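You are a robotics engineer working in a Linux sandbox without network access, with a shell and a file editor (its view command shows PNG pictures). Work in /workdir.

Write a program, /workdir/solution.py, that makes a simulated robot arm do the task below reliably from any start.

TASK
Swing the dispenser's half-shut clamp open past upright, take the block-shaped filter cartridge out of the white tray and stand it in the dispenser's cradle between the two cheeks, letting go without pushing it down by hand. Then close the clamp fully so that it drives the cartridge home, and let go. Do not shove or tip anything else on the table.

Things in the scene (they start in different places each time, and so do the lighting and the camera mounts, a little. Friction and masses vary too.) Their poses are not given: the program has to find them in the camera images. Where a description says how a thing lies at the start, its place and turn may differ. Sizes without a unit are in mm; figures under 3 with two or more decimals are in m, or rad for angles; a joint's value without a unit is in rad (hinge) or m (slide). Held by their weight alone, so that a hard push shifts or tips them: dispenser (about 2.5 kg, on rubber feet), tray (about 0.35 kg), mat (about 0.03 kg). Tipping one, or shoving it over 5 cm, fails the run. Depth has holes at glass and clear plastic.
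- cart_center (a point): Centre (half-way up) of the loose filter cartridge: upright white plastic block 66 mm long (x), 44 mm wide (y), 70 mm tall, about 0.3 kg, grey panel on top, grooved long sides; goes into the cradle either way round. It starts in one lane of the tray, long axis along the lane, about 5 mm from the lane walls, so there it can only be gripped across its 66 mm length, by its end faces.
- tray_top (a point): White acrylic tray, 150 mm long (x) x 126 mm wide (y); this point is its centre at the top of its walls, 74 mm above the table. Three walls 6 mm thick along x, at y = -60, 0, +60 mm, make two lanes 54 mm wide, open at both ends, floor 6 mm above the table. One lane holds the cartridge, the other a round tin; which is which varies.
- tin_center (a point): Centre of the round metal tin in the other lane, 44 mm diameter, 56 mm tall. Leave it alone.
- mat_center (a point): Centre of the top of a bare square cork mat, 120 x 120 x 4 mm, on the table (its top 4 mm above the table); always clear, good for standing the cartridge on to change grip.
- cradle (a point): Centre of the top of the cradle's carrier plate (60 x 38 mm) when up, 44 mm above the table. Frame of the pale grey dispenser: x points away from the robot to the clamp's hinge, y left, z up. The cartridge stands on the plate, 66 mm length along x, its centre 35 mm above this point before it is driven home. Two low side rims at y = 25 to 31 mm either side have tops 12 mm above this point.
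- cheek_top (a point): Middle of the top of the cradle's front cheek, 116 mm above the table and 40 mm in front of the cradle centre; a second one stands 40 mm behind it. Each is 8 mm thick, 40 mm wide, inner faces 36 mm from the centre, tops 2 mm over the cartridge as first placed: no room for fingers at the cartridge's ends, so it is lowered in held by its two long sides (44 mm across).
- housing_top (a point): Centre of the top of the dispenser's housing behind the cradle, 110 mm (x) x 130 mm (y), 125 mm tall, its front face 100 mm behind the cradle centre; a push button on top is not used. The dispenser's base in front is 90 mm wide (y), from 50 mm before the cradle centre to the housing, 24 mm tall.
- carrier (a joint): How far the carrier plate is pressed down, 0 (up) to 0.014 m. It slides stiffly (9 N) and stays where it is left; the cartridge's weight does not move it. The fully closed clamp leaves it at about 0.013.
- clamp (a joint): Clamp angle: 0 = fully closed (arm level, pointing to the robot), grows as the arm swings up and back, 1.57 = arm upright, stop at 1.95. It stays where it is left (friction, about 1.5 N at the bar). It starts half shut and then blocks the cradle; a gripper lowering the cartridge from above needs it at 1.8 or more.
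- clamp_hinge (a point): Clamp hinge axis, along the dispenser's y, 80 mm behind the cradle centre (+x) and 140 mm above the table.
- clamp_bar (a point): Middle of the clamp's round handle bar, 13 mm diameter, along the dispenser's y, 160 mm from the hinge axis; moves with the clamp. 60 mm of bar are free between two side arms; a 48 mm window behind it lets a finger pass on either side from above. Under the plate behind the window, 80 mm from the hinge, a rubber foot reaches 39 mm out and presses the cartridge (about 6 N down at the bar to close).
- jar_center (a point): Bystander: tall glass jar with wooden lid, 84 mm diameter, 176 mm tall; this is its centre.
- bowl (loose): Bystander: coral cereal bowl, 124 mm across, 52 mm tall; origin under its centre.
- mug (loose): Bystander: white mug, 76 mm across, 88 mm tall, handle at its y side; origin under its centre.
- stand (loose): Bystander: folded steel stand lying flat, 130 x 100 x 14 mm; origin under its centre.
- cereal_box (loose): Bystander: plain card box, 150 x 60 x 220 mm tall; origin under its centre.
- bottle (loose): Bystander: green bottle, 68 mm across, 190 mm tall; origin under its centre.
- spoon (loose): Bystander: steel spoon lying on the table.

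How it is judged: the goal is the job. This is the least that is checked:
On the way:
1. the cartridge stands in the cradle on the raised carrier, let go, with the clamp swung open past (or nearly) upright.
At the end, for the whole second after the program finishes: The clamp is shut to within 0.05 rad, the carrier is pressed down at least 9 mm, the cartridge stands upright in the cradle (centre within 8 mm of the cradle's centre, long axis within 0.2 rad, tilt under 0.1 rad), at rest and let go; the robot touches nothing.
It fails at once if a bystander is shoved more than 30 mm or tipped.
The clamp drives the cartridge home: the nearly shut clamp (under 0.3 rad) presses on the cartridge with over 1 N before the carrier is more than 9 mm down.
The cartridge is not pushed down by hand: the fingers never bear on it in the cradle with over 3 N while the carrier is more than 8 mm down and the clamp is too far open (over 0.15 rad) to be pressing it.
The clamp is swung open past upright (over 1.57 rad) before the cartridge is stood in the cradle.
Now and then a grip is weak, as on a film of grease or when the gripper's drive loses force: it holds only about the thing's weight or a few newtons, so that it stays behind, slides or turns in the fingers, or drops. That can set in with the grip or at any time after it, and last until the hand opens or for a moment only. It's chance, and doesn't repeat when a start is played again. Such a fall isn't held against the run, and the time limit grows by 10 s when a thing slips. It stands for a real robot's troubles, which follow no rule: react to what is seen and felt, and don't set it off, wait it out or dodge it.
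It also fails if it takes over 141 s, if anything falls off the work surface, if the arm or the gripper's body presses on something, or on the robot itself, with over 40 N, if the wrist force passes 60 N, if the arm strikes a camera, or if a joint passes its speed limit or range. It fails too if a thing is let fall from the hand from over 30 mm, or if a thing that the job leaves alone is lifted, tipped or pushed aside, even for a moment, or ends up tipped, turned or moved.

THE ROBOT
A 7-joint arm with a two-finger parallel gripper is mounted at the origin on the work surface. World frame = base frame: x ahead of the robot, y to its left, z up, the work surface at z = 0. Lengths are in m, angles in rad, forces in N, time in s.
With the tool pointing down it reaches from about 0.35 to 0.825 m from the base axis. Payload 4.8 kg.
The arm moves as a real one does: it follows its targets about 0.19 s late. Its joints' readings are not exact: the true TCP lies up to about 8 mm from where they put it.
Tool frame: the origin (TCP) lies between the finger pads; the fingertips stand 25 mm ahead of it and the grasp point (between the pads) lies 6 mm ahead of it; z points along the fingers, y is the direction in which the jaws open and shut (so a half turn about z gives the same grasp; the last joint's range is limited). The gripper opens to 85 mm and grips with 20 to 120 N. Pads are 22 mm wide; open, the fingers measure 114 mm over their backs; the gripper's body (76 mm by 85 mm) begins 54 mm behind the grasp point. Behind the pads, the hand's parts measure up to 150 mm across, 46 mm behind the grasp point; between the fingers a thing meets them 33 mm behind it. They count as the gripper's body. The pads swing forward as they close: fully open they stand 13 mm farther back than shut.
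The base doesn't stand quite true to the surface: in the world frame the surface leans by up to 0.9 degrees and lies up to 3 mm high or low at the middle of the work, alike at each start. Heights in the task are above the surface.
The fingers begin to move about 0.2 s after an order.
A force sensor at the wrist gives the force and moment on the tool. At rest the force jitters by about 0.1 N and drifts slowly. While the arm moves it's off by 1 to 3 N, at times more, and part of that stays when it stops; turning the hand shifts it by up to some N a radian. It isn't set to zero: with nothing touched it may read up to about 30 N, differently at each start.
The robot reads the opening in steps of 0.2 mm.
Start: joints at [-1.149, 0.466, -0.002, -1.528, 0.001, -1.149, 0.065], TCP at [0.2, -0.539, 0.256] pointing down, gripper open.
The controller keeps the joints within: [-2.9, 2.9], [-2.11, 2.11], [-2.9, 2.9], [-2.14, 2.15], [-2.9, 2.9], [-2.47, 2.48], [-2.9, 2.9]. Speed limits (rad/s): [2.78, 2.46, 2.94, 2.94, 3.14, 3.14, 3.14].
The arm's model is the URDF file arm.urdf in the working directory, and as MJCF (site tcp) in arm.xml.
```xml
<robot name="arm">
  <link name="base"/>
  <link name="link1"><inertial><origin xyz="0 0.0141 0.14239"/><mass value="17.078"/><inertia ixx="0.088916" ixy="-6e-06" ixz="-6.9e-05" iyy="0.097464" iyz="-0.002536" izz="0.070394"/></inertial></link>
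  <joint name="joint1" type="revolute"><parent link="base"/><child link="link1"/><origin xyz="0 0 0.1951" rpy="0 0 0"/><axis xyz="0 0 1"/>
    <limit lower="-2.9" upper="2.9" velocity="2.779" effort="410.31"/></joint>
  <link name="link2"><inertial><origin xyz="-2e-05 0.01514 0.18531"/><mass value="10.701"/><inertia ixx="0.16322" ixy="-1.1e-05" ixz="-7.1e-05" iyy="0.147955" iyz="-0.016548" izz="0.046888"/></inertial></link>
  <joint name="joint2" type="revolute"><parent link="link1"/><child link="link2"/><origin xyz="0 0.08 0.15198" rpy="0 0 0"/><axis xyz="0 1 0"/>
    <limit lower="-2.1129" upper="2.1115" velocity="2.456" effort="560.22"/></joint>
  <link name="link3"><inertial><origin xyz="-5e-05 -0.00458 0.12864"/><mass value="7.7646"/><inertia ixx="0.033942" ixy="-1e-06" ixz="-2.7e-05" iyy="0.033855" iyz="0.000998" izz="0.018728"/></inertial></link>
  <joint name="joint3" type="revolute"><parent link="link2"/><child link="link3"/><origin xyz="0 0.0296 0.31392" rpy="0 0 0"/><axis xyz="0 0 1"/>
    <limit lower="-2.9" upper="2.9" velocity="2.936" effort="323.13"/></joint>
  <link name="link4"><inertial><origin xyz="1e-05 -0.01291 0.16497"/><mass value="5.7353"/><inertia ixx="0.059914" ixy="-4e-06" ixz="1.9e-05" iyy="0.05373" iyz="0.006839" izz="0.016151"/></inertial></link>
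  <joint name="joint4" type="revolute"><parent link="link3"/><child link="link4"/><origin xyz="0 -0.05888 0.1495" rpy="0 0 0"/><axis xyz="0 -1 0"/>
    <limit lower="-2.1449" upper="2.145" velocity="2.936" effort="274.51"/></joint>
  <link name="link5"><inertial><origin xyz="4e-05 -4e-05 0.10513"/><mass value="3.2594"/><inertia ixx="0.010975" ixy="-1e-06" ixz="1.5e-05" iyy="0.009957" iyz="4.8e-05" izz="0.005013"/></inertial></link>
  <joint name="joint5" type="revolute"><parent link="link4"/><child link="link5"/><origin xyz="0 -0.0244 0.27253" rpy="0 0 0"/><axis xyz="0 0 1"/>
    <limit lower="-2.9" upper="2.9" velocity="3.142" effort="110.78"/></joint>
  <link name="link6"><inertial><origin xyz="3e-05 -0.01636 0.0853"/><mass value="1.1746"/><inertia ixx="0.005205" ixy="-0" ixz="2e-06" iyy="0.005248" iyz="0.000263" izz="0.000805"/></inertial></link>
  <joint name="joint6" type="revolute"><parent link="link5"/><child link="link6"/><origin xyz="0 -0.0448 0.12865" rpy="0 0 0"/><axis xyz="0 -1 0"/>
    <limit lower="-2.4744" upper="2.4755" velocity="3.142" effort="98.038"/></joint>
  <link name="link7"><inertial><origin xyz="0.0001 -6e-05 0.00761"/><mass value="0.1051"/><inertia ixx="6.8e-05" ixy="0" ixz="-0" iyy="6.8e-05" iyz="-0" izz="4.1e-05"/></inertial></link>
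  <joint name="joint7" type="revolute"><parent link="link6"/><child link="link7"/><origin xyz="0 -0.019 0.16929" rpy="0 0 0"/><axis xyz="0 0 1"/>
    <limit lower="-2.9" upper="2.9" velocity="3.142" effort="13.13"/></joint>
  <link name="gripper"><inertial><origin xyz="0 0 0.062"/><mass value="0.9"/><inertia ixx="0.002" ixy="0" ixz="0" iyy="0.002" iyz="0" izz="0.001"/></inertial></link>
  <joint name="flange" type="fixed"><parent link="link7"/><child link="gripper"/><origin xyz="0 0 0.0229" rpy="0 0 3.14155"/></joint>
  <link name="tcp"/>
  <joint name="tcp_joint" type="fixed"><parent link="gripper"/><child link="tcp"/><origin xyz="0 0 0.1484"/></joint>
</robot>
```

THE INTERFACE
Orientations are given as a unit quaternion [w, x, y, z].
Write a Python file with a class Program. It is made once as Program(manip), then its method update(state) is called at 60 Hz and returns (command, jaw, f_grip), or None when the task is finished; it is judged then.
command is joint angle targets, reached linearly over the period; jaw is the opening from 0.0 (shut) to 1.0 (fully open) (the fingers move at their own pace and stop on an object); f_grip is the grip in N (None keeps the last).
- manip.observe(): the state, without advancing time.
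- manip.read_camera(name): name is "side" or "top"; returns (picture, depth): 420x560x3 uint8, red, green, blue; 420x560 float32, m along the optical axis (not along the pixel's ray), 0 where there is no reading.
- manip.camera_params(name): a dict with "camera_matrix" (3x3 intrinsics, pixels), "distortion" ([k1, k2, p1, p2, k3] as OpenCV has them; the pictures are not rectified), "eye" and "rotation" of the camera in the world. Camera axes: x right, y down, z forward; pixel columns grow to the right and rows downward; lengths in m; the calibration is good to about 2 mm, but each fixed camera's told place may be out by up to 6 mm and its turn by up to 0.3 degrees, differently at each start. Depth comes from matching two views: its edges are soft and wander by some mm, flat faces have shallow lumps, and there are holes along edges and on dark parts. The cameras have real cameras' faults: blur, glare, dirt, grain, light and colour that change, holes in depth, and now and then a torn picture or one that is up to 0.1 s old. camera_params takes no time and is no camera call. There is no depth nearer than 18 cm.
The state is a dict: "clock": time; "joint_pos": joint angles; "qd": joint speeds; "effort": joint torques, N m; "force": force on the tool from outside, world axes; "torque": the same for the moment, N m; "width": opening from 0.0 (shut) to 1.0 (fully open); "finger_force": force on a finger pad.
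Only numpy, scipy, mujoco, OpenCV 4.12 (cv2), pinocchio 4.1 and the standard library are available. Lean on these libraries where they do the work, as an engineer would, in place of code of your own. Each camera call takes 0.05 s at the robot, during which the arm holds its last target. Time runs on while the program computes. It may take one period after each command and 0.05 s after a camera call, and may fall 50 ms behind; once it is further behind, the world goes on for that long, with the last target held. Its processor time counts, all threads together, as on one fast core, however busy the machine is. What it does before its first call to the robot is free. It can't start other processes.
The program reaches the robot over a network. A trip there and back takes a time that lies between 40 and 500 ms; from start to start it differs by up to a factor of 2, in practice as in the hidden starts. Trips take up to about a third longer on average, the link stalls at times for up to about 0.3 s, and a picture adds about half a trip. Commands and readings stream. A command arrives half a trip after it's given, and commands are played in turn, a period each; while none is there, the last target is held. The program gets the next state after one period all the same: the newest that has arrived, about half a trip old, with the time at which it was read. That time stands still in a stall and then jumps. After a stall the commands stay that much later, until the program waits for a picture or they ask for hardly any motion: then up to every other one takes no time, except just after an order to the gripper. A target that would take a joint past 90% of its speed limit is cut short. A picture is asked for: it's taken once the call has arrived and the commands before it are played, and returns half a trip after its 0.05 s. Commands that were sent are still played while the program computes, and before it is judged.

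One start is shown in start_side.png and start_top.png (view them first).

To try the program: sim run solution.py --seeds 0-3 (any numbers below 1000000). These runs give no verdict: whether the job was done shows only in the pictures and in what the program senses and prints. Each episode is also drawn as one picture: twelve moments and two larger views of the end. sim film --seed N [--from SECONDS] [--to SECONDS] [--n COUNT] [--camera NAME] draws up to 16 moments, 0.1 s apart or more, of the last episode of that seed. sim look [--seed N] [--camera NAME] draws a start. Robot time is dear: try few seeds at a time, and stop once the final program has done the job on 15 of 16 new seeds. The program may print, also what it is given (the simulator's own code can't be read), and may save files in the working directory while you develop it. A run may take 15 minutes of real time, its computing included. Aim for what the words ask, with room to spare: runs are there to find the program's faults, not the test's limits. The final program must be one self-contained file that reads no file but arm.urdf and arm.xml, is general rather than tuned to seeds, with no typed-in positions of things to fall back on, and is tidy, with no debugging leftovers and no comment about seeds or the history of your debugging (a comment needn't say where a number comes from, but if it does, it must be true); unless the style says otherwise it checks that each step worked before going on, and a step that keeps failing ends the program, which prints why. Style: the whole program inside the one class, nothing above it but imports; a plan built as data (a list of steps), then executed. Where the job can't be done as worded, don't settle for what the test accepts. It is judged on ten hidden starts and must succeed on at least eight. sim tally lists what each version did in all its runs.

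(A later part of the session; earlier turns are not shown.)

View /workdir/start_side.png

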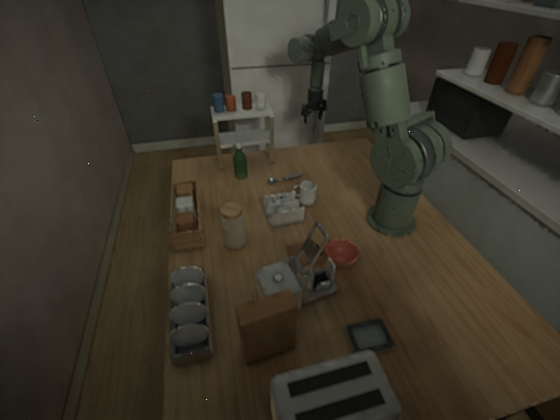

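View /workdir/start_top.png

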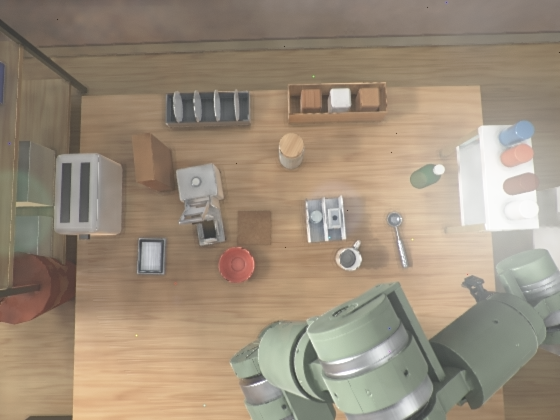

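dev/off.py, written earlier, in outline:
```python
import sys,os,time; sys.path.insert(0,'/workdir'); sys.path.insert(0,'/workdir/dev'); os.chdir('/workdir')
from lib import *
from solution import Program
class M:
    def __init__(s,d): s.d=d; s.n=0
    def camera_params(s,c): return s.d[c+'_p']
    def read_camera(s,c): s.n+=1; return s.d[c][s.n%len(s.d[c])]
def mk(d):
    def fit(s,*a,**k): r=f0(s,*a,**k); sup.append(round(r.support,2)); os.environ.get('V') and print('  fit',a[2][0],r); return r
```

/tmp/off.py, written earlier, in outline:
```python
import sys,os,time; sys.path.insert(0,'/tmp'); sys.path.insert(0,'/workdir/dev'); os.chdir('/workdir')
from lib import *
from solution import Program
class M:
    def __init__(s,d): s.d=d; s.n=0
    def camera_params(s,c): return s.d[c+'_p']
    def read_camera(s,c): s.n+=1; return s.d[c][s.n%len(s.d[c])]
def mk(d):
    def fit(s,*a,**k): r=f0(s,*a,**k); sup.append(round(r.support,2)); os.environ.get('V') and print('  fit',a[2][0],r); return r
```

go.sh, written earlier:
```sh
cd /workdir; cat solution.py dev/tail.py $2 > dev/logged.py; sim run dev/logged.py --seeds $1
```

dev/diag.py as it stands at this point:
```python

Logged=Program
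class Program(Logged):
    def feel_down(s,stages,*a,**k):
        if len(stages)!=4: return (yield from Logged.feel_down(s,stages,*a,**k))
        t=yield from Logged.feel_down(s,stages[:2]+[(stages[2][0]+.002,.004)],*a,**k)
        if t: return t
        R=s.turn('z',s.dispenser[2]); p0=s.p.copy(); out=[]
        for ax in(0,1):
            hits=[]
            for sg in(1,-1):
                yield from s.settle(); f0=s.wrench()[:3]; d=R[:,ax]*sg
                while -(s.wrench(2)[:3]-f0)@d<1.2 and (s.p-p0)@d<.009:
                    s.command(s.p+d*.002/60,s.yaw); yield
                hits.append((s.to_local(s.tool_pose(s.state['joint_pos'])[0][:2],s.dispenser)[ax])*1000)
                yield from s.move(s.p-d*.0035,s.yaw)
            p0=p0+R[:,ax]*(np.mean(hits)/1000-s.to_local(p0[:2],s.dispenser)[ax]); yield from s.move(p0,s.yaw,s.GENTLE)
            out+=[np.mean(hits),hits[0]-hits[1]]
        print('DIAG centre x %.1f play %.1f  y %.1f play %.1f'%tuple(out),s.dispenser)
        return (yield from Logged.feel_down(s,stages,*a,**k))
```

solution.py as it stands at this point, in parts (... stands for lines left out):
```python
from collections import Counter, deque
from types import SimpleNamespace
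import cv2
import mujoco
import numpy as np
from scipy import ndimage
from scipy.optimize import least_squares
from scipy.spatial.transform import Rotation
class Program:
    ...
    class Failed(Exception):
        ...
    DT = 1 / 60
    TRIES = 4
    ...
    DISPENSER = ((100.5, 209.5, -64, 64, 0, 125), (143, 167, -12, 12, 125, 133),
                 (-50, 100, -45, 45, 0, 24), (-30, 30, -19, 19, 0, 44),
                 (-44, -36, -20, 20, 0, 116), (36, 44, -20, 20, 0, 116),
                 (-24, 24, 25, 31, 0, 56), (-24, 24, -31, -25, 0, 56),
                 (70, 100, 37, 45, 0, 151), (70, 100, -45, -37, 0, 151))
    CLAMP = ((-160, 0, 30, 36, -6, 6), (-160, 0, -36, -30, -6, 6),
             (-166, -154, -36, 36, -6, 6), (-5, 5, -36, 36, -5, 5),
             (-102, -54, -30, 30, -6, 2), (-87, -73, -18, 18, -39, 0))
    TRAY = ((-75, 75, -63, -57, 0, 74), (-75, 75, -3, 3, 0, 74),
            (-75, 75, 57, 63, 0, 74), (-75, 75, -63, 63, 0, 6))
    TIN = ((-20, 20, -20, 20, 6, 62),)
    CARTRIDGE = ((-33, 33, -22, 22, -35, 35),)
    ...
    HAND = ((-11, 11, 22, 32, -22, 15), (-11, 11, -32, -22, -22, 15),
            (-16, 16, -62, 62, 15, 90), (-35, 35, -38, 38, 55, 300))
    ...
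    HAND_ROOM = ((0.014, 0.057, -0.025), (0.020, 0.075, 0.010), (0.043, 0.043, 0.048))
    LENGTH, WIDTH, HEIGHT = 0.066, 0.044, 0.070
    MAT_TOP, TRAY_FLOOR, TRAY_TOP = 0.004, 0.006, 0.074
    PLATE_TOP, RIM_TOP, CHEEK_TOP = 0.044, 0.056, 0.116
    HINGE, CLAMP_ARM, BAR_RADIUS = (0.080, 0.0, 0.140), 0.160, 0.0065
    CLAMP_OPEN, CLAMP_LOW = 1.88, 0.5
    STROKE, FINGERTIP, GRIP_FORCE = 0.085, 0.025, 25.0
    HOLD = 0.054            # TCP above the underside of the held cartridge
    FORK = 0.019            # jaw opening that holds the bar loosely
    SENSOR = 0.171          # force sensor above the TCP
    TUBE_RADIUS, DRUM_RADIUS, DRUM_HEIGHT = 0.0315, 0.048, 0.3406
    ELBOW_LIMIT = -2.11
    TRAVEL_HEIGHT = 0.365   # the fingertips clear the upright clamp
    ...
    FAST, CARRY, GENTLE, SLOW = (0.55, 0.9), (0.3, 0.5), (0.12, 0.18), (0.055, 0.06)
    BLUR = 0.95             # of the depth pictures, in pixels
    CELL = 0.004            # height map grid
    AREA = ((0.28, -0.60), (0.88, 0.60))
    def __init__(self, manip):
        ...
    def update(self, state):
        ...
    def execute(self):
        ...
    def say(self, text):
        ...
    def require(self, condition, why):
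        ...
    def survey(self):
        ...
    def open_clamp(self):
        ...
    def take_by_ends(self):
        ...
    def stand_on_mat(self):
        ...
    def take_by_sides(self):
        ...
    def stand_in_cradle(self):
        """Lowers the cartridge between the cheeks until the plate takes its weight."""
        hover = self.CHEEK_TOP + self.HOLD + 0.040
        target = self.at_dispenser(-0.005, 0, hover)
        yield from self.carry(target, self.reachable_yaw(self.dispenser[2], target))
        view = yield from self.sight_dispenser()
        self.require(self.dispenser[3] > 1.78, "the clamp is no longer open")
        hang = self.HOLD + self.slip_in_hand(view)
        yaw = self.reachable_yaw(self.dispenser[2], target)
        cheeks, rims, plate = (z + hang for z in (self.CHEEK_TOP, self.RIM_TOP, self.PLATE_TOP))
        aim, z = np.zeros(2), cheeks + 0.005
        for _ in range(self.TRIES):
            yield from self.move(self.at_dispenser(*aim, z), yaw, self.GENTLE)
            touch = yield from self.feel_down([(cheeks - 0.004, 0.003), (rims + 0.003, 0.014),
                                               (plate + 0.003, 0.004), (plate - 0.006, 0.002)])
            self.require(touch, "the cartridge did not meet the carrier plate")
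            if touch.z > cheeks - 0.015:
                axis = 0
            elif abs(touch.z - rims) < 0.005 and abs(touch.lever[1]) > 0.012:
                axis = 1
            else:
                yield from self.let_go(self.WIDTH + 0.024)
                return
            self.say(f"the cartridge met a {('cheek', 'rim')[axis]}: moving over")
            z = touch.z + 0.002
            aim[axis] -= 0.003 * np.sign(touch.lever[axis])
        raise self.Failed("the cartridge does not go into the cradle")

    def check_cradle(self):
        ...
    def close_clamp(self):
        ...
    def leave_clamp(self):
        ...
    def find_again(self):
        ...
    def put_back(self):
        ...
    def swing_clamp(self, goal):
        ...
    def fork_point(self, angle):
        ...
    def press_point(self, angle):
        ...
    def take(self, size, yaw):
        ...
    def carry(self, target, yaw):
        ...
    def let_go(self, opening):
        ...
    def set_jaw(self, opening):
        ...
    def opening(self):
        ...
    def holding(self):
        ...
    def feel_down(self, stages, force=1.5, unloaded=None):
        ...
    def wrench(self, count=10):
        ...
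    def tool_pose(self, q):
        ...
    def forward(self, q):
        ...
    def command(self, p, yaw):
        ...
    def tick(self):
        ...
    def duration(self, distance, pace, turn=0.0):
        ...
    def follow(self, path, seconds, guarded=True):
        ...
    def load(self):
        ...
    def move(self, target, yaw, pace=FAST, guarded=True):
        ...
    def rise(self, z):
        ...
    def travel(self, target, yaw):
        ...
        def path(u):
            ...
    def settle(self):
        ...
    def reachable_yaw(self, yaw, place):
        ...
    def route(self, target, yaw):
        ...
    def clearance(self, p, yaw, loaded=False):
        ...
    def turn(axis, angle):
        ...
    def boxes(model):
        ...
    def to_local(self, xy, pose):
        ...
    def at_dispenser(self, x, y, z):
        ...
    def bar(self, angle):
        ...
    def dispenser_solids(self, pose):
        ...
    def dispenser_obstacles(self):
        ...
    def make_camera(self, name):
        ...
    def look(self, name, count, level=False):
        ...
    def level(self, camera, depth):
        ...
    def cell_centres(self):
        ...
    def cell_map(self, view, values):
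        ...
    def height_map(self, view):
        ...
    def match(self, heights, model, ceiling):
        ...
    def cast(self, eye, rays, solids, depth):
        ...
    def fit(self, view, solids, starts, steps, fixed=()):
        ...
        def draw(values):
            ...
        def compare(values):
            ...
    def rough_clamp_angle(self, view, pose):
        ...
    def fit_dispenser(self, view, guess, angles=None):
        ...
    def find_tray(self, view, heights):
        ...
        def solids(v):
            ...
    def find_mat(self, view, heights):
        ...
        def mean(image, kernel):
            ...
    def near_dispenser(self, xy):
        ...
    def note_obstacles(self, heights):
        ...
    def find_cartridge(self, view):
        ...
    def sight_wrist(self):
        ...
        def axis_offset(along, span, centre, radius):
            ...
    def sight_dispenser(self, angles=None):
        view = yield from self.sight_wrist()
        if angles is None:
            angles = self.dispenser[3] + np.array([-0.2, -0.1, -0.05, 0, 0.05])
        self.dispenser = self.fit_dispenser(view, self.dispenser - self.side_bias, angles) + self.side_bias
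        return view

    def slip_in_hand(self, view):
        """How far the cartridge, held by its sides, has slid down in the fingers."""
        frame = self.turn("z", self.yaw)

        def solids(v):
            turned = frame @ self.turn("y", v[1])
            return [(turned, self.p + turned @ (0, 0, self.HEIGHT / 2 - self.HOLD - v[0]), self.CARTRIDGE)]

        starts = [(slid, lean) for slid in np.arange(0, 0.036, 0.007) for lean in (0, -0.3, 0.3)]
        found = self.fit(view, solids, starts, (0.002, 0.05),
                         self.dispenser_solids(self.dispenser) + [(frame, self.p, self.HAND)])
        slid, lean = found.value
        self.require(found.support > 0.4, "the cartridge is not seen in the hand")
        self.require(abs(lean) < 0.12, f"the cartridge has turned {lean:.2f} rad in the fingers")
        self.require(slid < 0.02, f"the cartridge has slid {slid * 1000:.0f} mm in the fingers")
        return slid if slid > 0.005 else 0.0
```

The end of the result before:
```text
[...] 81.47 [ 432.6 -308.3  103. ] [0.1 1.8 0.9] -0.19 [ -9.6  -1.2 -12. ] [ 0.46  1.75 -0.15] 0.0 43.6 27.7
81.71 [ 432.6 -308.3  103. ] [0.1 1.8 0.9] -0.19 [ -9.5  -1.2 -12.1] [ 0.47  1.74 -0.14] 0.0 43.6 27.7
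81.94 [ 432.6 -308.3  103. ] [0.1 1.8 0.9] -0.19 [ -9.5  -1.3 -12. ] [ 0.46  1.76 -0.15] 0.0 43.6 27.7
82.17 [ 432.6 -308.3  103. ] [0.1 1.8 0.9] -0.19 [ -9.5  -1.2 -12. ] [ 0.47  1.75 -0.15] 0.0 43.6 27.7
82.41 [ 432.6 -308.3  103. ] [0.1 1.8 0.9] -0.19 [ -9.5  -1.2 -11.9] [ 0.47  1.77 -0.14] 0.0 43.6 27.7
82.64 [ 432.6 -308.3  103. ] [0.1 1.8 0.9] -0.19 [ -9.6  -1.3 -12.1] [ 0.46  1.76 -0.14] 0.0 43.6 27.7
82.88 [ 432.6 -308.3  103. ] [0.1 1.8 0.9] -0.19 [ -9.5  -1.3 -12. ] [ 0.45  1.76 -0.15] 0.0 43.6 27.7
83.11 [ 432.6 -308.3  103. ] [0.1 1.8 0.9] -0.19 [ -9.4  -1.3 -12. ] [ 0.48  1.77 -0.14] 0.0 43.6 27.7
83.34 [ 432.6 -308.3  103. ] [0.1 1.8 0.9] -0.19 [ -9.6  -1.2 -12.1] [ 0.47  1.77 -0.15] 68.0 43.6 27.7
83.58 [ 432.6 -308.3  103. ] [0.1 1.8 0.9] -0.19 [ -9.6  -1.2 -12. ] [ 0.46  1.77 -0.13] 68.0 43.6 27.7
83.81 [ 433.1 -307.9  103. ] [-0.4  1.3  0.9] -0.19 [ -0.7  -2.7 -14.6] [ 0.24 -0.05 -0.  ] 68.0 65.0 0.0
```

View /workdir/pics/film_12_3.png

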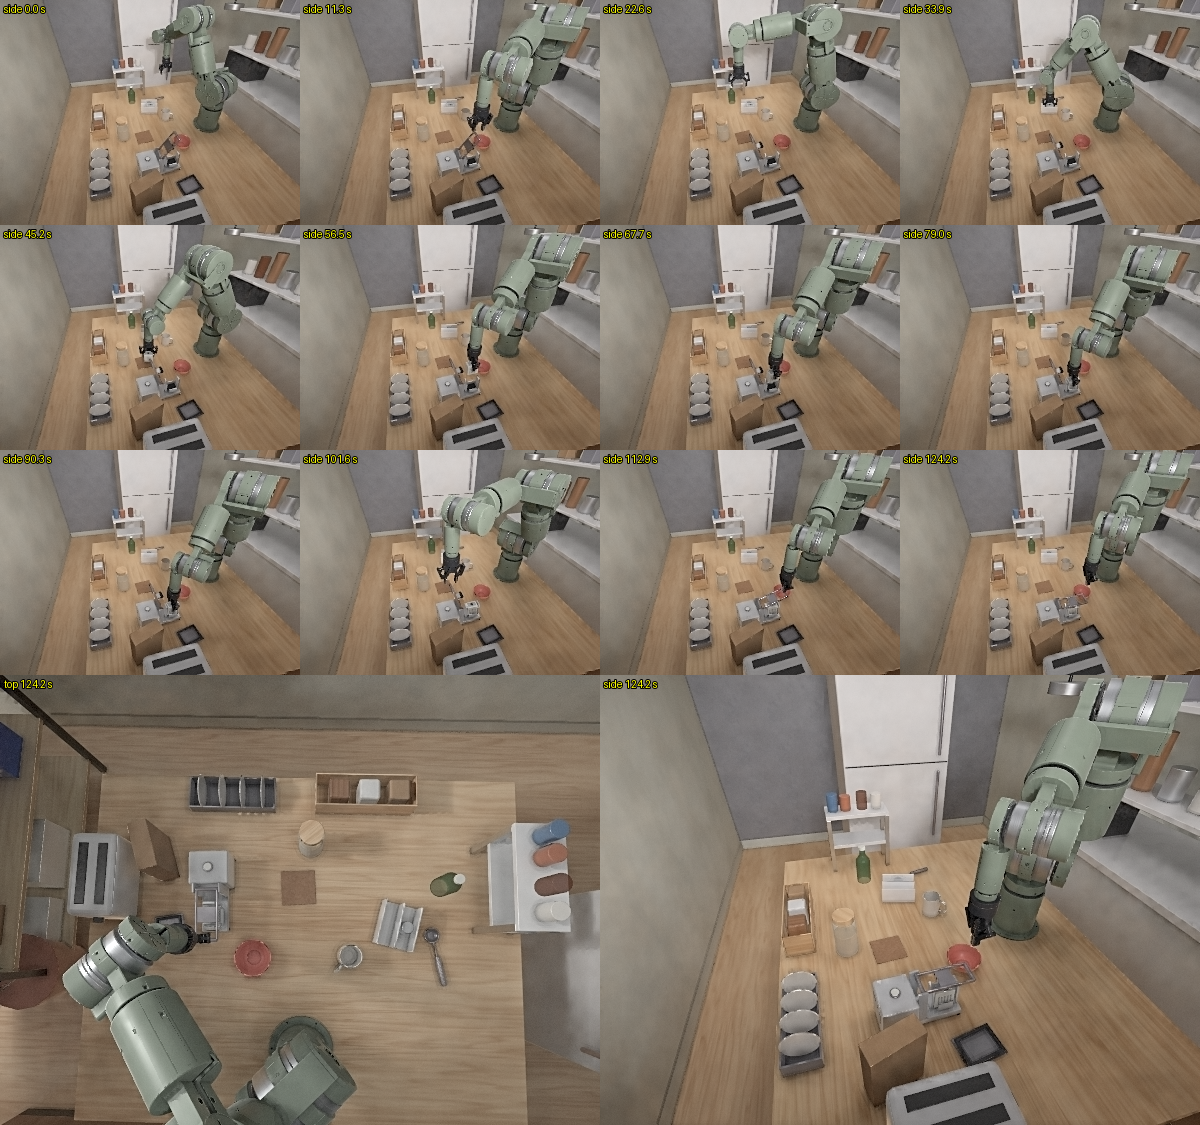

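```bash
cd /workdir; cat > dev/w.py <<'E'
from off import *
from scipy.optimize import least_squares
from types import SimpleNamespace as NS
np.set_printoptions(precision=1)
ims=[]
for rid in sys.argv[1:]:
  log,views=pickle.load(open('data/run%s.pkl'%rid,'rb')); p=Program(M(load(0)))
  for n,v in enumerate(views[2:]):
    if v['cam']!='side': continue
    l=min(log,key=lambda l:abs(l['clock']-v['t']-.01)); p.tilt=v['tilt']; p.shift=np.zeros(3)
    tcp,yaw=p.tool_pose(l['joint_pos']); F=p.tilt.T@p.data.body('link6').xmat.reshape(3,3)
    P=v['eye']+v['rays']*v['depth'][...,None]; near=np.linalg.norm(P-tcp-(0,0,.2),axis=-1)<.3
    Q=P[near]-tcp; ry=v['rays'][near]; out=[]
    for lo,hi,r0 in((.255,.28,.0315),(.23,.255,.0315),(.205,.23,.0315),(.18,.205,.0315),(.125,.147,.0375)):
        m=(Q[:,2]>lo)&(Q[:,2]<hi); U=Q[m,:2]; s=ry[m,:2]/np.linalg.norm(ry[m,:2],axis=1)[:,None]; o=np.zeros(2)
        for band in(.02,.012,.008):
            d=np.linalg.norm(U-o,axis=1); c=U[(-((U-o)*s).sum(1)>.5*d)&(abs(d-r0)<band)]
            o=least_squares(lambda o:np.linalg.norm(c-o,axis=1)-r0,o,loss='cauchy',f_scale=.002).x
        out.append(o*1000)
    print(rid,'%.0f'%v['t'],tcp*1000,'yaw %.2f'%yaw,*out)
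    if n in(3,):
        p.shift=views[n+3]['shift']; p.p=tcp+p.shift; p.yaw=yaw; p.dispenser=views[n+3]['disp']; view=NS(eye=v['eye'],rays=v['rays'],depth=v['depth']); fr=p.turn('z',yaw)
        f=p.fit(view,lambda u:[(fr@p.turn('y',u[3]),p.p+fr@(u[0],u[1],-.019+u[2]),p.CARTRIDGE)],[(0,0,0,0)],(.002,.002,.002,.05),p.dispenser_solids(p.dispenser)+[(fr,p.p,p.HAND)])
        print('   in hand',f.value*1000,f.support,p.shift*1000)
        S=8; c=v['pic'].mean(0); c=(255*(c/np.percentile(c,99.5))**.6).clip(0,255).astype(np.uint8)[...,::-1]
        R=v['rays']; A=np.linalg.lstsq(np.c_[np.indices((420,560))[::-1].reshape(2,-1).T,np.ones(420*560)][::97],R.reshape(-1,3)[::97],rcond=None)[0]
        def px(w): h=(w-v['eye'])@np.linalg.inv(A); return h[:2]/h[2]
        c0=(px(p.p)-(55,70)).astype(int); im=cv2.resize(c[c0[1]:c0[1]+120,c0[0]:c0[0]+110],None,fx=S,fy=S,interpolation=cv2.INTER_CUBIC)
        for Fr,o,mod in p.dispenser_solids(p.dispenser)[:1]+[(fr,p.p-(0,0,.019),p.CARTRIDGE)]:
            for b in p.boxes(mod):
                for z in ((1,) if len(mod)>1 else (0,1)):
                  cv2.polylines(im,[np.array([(px(o+Fr@(b[0,i],b[1,j],b[2,z]))-c0+.5)*S for i,j in((0,0),(0,1),(1,1),(1,0))],np.int32)],True,(0,0,255),1)
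        cv2.polylines(im,[np.array([(px(p.p+(0,0,z))-c0+.5)*S for z in(0,.3)],np.int32)],False,(0,255,255),1)
        ims.append(im)
cv2.imwrite('pics/a.png',np.hstack(ims))
E
python dev/w.py 354593 367631
```

View /workdir/pics/a.png

```text
354593 8 [ 385.2 -298.   299.3] yaw -1.77 [9.4 9.6] [31.4 63.8] [10.8  6.3] [11.6  5.2] [7.9 7. ]
354593 16 [ 550.4 -337.6  365.1] yaw -1.77 [8.6 7.5] [8.7 5.6] [13.   6.2] [9.8 6.6] [11.8  8.2]
354593 22 [581.7 189.3 128. ] yaw 0.95 [39.8 60.2] [21.4 65.9] [9.3 7.6] [16.1 67.9] [9.2 9.3]
354593 52 [ 419.6 -312.6  209.1] yaw -0.20 [15.7  7. ] [9.5 4.7] [13.6  5.1] [11.4  8.5] [12.5  3.1]
   in hand [ 2.8 -0.5  0.2 72. ] 0.84375 [12.8  6.5 -1.7]
354593 86 [ 419.9 -312.8  366.4] yaw -0.19 [11.8  7.2] [27.5 65.1] [9.4 8. ] [12.   6.7] [9.9 8.8]
354593 90 [ 555.  -340.3  363.3] yaw -1.76 [9.9 7.2] [10.9  6. ] [13.4  6. ] [9.8 6. ] [12.4  8.3]
354593 111 [ 341.1 -298.   286.7] yaw -0.19 [12.1  5.7] [11.7  5.7] [10.2  4.7] [12.6  2.9] [16.2  6.1]
367631 10 [424.9 305.3 337.5] yaw -1.53 [-2.1  5.3] [-1.   5.5] [-1.1  4.4] [-1.5  4.5] [-1.8  5. ]
367631 19 [569.2 305.9 365.8] yaw -1.53 [-1.9  4.6] [-2.8  5. ] [-2.2  5. ] [-2.   5.3] [-3.   5.9]
367631 26 [ 423.3 -286.4  128.9] yaw -1.79 [24.4 36. ] [10.8  3.3] [2.3 2.5] [0.9 1.4] [0.2 1.1]
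367631 57 [427.7 303.2 209.3] yaw 0.04 [-2.8  6.3] [-2.1  5.7] [-1.7  6. ] [-4.   6.9] [-1.6  6.7]
   in hand [ 3.9  1.4 -2.6 -7.1] 0.923943661971831 [-2.3  5.2 -1.5]
367631 96 [434.3 300.9 366.2] yaw 0.04 [-1.4  4.2] [-1.6  4.7] [-2.1  5.5] [-1.4  4. ] [-0.5  4.1]
367631 99 [571.7 306.  364.7] yaw -1.53 [-1.8  4.6] [-3.4  4.8] [-2.7  5.5] [-3.1  5.9] [-2.2  5.9]
367631 121 [356.9 297.8 286.9] yaw 0.04 [-2.   4.6] [-1.6  4.5] [-1.2  4.2] [-2.   4.1] [-0.7  3.7]
```

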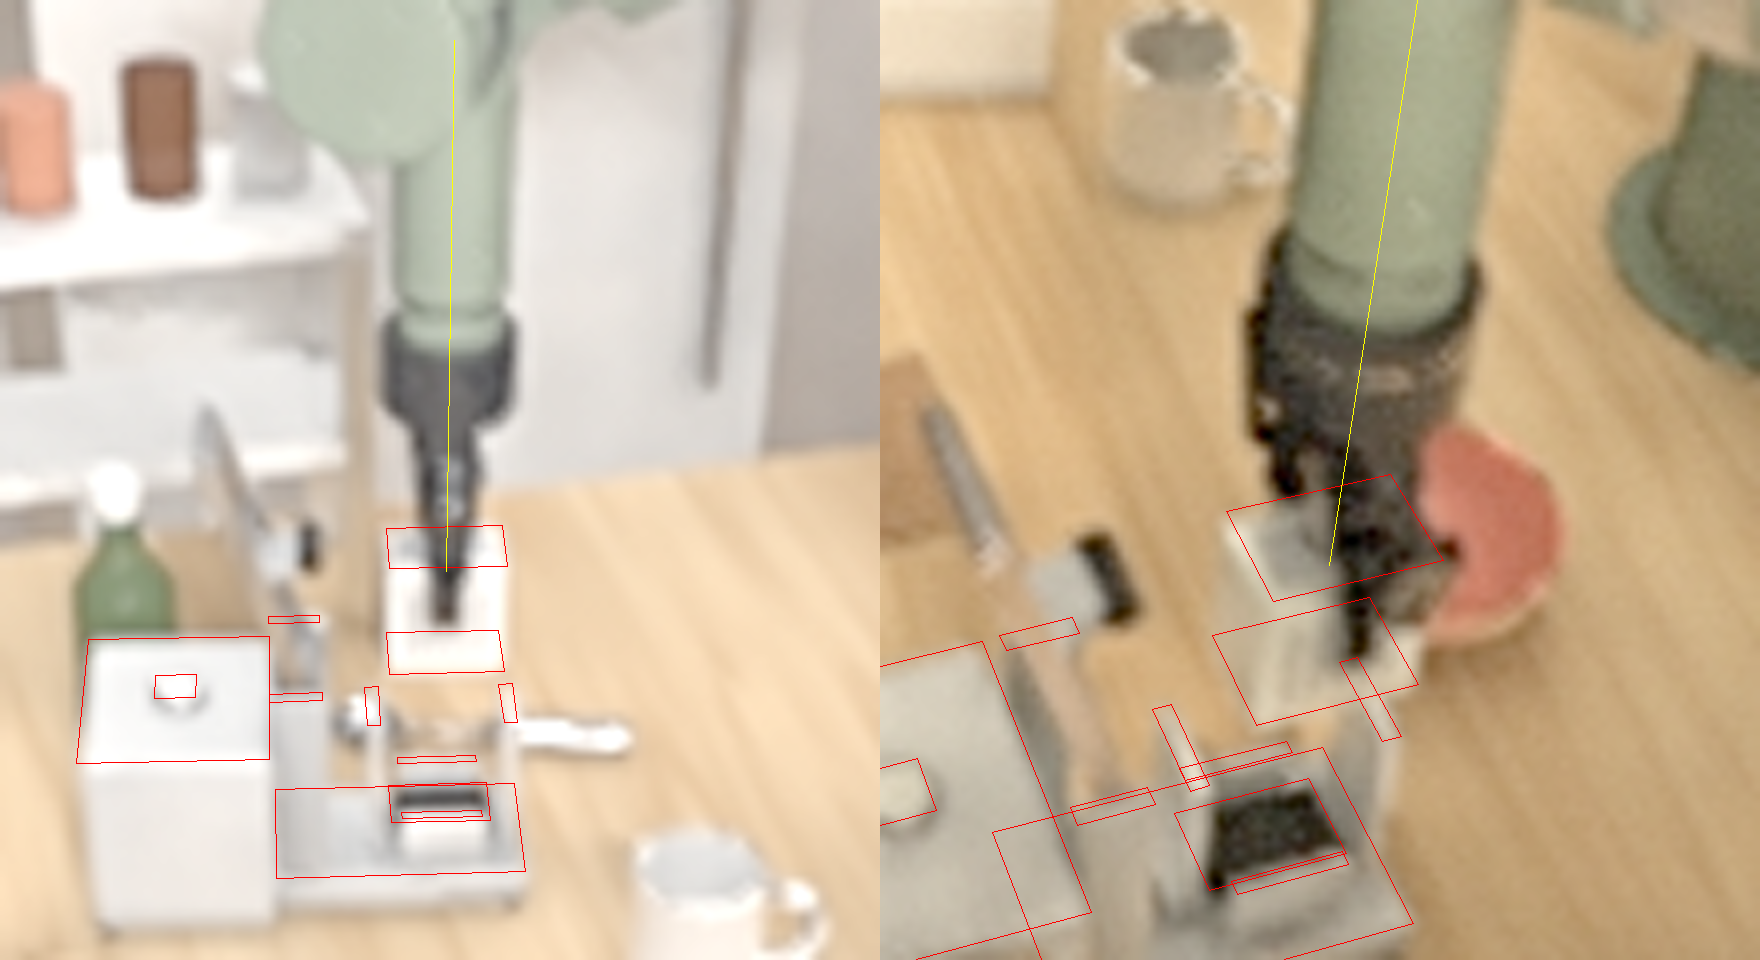

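```bash
cd /workdir; cat > dev/ed.py <<'E'
s=open('/workdir/solution.py').read()
def between(a,b,new):
    global s
    i=s.index(a); j=s.index(b,i) if b else len(s); s=s[:i]+new+s[j:]
def rep(a,b):
    global s
    assert a in s,a
    s=s.replace(a,b)
def save(): open('/workdir/solution.py','w').write(s)
E
cd dev; python - <<'E'
from ed import *
between("    def slip_in_hand",None,'''    def sight_in_hand(self, view):
        """How far the cartridge, held by its sides, sits ahead of and below its proper place."""
        frame = self.turn("z", self.dispenser[2])

        def solids(v):
            centre = self.p + frame @ (v[0], 0, self.HEIGHT / 2 - self.HOLD - v[1])
            return [(frame @ self.turn("y", v[2]), centre, self.CARTRIDGE)]

        starts = [(0, slid, lean) for slid in np.arange(0, 0.036, 0.007) for lean in (0, -0.3, 0.3)]
        found = self.fit(view, solids, starts, (0.002, 0.002, 0.05),
                         self.dispenser_solids(self.dispenser) + [(frame, self.p, self.HAND)])
        ahead, slid, lean = found.value
        self.require(found.support > 0.4, "the cartridge is not seen in the hand")
        self.require(abs(lean) < 0.15, f"the cartridge has turned {lean:.2f} rad in the fingers")
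        self.require(slid < 0.02, f"the cartridge has slid {slid * 1000:.0f} mm in the fingers")
        return ahead, slid if slid > 0.005 else 0.0
''')
rep("        hang = self.HOLD + self.slip_in_hand(view)\n","        ahead, slid = self.sight_in_hand(view)\n        hang = self.HOLD + slid\n")
rep("aim, z = np.zeros(2), cheeks","aim, z = np.array([-ahead, 0]), cheeks")
rep("z = touch.z + 0.002","z = touch.z + 0.004")
save()
E
cat > diag.py <<'E'

Logged=Program
class Program(Logged):
    def feel_down(s,stages,*a,**k):
        if len(stages)!=4: return (yield from Logged.feel_down(s,stages,*a,**k))
        t=yield from Logged.feel_down(s,stages[:2]+[(stages[2][0]+.003,.004)],*a,**k)
        if t: return t
        R=s.turn('z',s.dispenser[2]); p0=s.p.copy(); out=[]
        yield from s.settle(); f0=s.wrench()[:3]
        for ax in(0,1):
            hits=[]
            for sg in(1,-1):
                d=R[:,ax]*sg
                while -(s.wrench(2)[:3]-f0)@d<1.5 and (s.p-p0)@d<.011:
                    s.command(s.p+d*.003/60,s.yaw); yield
                hits.append((s.to_local(s.tool_pose(s.state['joint_pos'])[0][:2],s.dispenser)[ax])*1000)
                s.command(s.p-d*.003,s.yaw); yield
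            p0=p0+R[:,ax]*(np.mean(hits)/1000-s.to_local(p0[:2],s.dispenser)[ax]); yield from s.move(p0,s.yaw,s.GENTLE); yield from s.settle()
            out+=[np.mean(hits),hits[0]-hits[1]]
        print('DIAG centre x %.1f play %.1f  y %.1f play %.1f'%tuple(out),s.dispenser)
        return (yield from Logged.feel_down(s,stages,*a,**k))
E
bash go.sh 4-7 dev/diag.py
```

```text
seed 4: ran (92.45 s, 1.17 s of it while the program computed)
  peaks (forces smoothed over 0.04 s; joint_speed as a share of its limit): {'wrist_N': 26.16, 'joint_speed': 0.58}
  printed:
              fit [ 0.4752 -0.1511 -0.2053  0.9476] 0.95
              fit [ 0.4825 -0.1536 -0.2002  0.953 ] 0.92
              fit [ 0.6528  0.197  -0.3161  0.0013 -0.0302  0.0002] 0.92
       0.0 s  survey: done
              shift [ 2.5352 -1.4829 -1.8636]
              shift [ 2.8831  0.1759 -1.8213]
              fit [ 0.4826 -0.154  -0.19    1.9062] 0.94
      17.2 s  open clamp: done
              shift [-0.8014  2.5785 -1.4967]
      28.4 s  take by the ends: done
              touch 41.2 z=58.4 [-10.3586   6.1455] peak 22.3
      42.0 s  stand on mat: done
      47.2 s  take by the sides: done
              shift [ 3.1071  0.6458 -1.0521]
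              fit [ 0.4824 -0.154  -0.194   1.9092] 0.94
              fit [0.0004 0.0004 0.0126] 0.87
              touch 62.5 z=112.6 [60.9478  2.9716] peak 2.8
      63.4 s  stand in cradle: done
              shift [ 3.5496 -1.0458 -1.6748]
              fit [ 0.4826 -0.1537 -0.1943  1.9041] 0.91
              fit [-0.0013 -0.0051] 0.93
      66.6 s  check cradle: done
              shift [ 2.1191  0.7459 -1.9686]
              touch 87.2 z=172.5 [-3.1085 -5.8975] peak 21.8
              shift [ 2.0687  0.1093 -1.5113]
              fit [ 0.4783 -0.1528 -0.1937 -0.0097] 0.9
      90.7 s  clamp angle: felt 0.006 rad, seen -0.012 rad
      90.7 s  close clamp: done
      90.7 s  finished: the clamp is shut on the cartridge
    id 344201
seed 5: ran (101.27 s, 1.12 s of it while the program computed)
  peaks (forces smoothed over 0.04 s; joint_speed as a share of its limit): {'wrist_N': 22.84, 'joint_speed': 0.58}
  printed:
              fit [ 0.4298  0.1942 -0.1205  1.4474] 0.95
              fit [ 0.4312  0.1938 -0.1006  1.4464] 0.95
              fit [ 0.5666 -0.2182 -0.5303  0.0136  0.031  -0.0022] 0.91
       0.0 s  survey: done
              shift [-0.9405  2.639  -1.6228]
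              shift [-0.7853  2.6881 -1.0177]
              fit [ 0.4313  0.193  -0.0979  1.8914] 0.95
      16.2 s  open clamp: done
              shift [ 3.9076  4.9388 -2.8365]
      26.6 s  take by the ends: done
              touch 39.3 z=58.0 [-1.6414 -5.6551] peak 14.1
      40.0 s  stand on mat: done
      45.0 s  take by the sides: done
              shift [ 1.7202  2.4337 -2.6466]
              fit [ 0.4314  0.1928 -0.0936  1.8928] 0.96
              fit [0.0005 0.0007 0.0347] 0.83
    DIAG centre x -1.6 play 4.0  y 0.3 play 0.1 [ 0.4314  0.1928 -0.1035  1.8933]
              touch 70.3 z=101.4 [12.3703 27.9478] peak 4.3
      72.6 s  stand in cradle: done
              shift [-0.1     1.2297 -1.5965]
              fit [ 0.4317  0.193  -0.0954  1.8953] 0.92
              fit [0.0028 0.0001] 0.97
      75.8 s  check cradle: done
              shift [-1.0016  2.861  -0.8954]
              touch 96.0 z=171.7 [-0.3015  3.2562] peak 17.7
              shift [-0.3446  1.6686 -1.9369]
              fit [ 0.4315  0.1937 -0.1003  0.0022] 0.92
      99.7 s  clamp angle: felt 0.001 rad, seen 0.003 rad
      99.7 s  close clamp: done
      99.7 s  finished: the clamp is shut on the cartridge
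    id 352976
seed 6: stopped at 101.83 s: the arm or the gripper's body pressed on something with over 40 N (gripper body on clamp_c3) (101.83 s, 0.94 s of it while the program computed)
  peaks (forces smoothed over 0.04 s; joint_speed as a share of its limit): {'wrist_N': 24.28, 'joint_speed': 0.57}
  printed:
              fit [ 0.4406 -0.2475 -0.0577  0.9933] 0.94
              fit [ 0.4415 -0.2451 -0.0552  0.991 ] 0.92
              fit [ 0.5373  0.241   0.2244 -0.0001 -0.0307 -0.008 ] 0.92
       0.0 s  survey: done
              shift [-0.3575  4.6059  3.3671]
              shift [0.9017 3.8636 2.3899]
              fit [ 0.4414 -0.2454 -0.0491  1.901 ] 0.95
      18.4 s  open clamp: done
              shift [-0.8557  6.653   1.459 ]
      30.7 s  take by the ends: done
              touch 44.0 z=57.7 [-25.0716  -0.5185] peak 16.4
      44.9 s  stand on mat: done
      50.2 s  take by the sides: done
              shift [1.1808 1.7602 2.821 ]
              fit [ 0.441  -0.246  -0.0498  1.903 ] 0.94
              fit [0.0013 0.0015 0.0288] 0.86
    DIAG centre x -3.0 play 4.9  y -0.9 play 1.4 [ 0.441  -0.246  -0.0511  1.9041]
              touch 82.7 z=100.1 [ 57.9037 -65.5108] peak 1.9
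      85.2 s  stand in cradle: done
              shift [-2.5193  4.3642  2.4959]
              fit [ 0.4419 -0.2468 -0.04    1.8996] 0.94
              fit [-0.0012  0.0004] 0.95
      88.9 s  check cradle: done
              shift [-0.2451  4.4795  1.9277]
seed 7: stopped at 93.14 s: the arm or the gripper's body pressed on something with over 40 N (gripper body on clamp_c3) (93.14 s, 0.87 s of it while the program computed)
  peaks (forces smoothed over 0.04 s; joint_speed as a share of its limit): {'wrist_N': 30.76, 'joint_speed': 0.57}
  printed:
              fit [ 0.5019  0.1799 -0.1392  1.3936] 0.95
              fit [ 0.5059  0.1824 -0.1247  1.3805] 0.95
              fit [ 0.6354 -0.1831  0.4016 -0.0018  0.0303  0.001 ] 0.92
       0.0 s  survey: done
              shift [-0.731   4.4749 -0.5404]
              shift [-0.8512  5.7314 -0.6318]
              fit [ 0.5056  0.1821 -0.1254  1.909 ] 0.96
      18.8 s  open clamp: done
              shift [ 3.0079  6.0893 -0.0427]
      30.6 s  take by the ends: done
              touch 44.5 z=58.5 [-4.9545 -9.6244] peak 34.5
      45.4 s  stand on mat: done
      50.7 s  take by the sides: done
              shift [ 0.6361  4.5193 -2.122 ]
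              fit [ 0.5057  0.1825 -0.1263  1.9095] 0.97
              fit [0.0008 0.0015 0.0183] 0.81
    DIAG centre x -2.0 play 3.2  y 0.2 play 0.2 [ 0.5057  0.1825 -0.1335  1.9161]
              touch 76.1 z=103.7 [29.1568 15.6064] peak 3.3
      77.1 s  stand in cradle: done
              shift [-1.8251  4.4662 -1.7975]
              fit [ 0.5064  0.1818 -0.1217  1.9067] 0.93
              fit [ 0.0029 -0.0019] 0.95
      80.9 s  check cradle: done
              shift [-1.441   5.4199 -0.8271]
seed 4 drawn, picture: /workdir/pics/film_16_4.png
seed 5 drawn, picture: /workdir/pics/film_16_5.png
seed 6 drawn, picture: /workdir/pics/film_16_6.png
seed 7 drawn, picture: /workdir/pics/film_16_7.png
4 run
```

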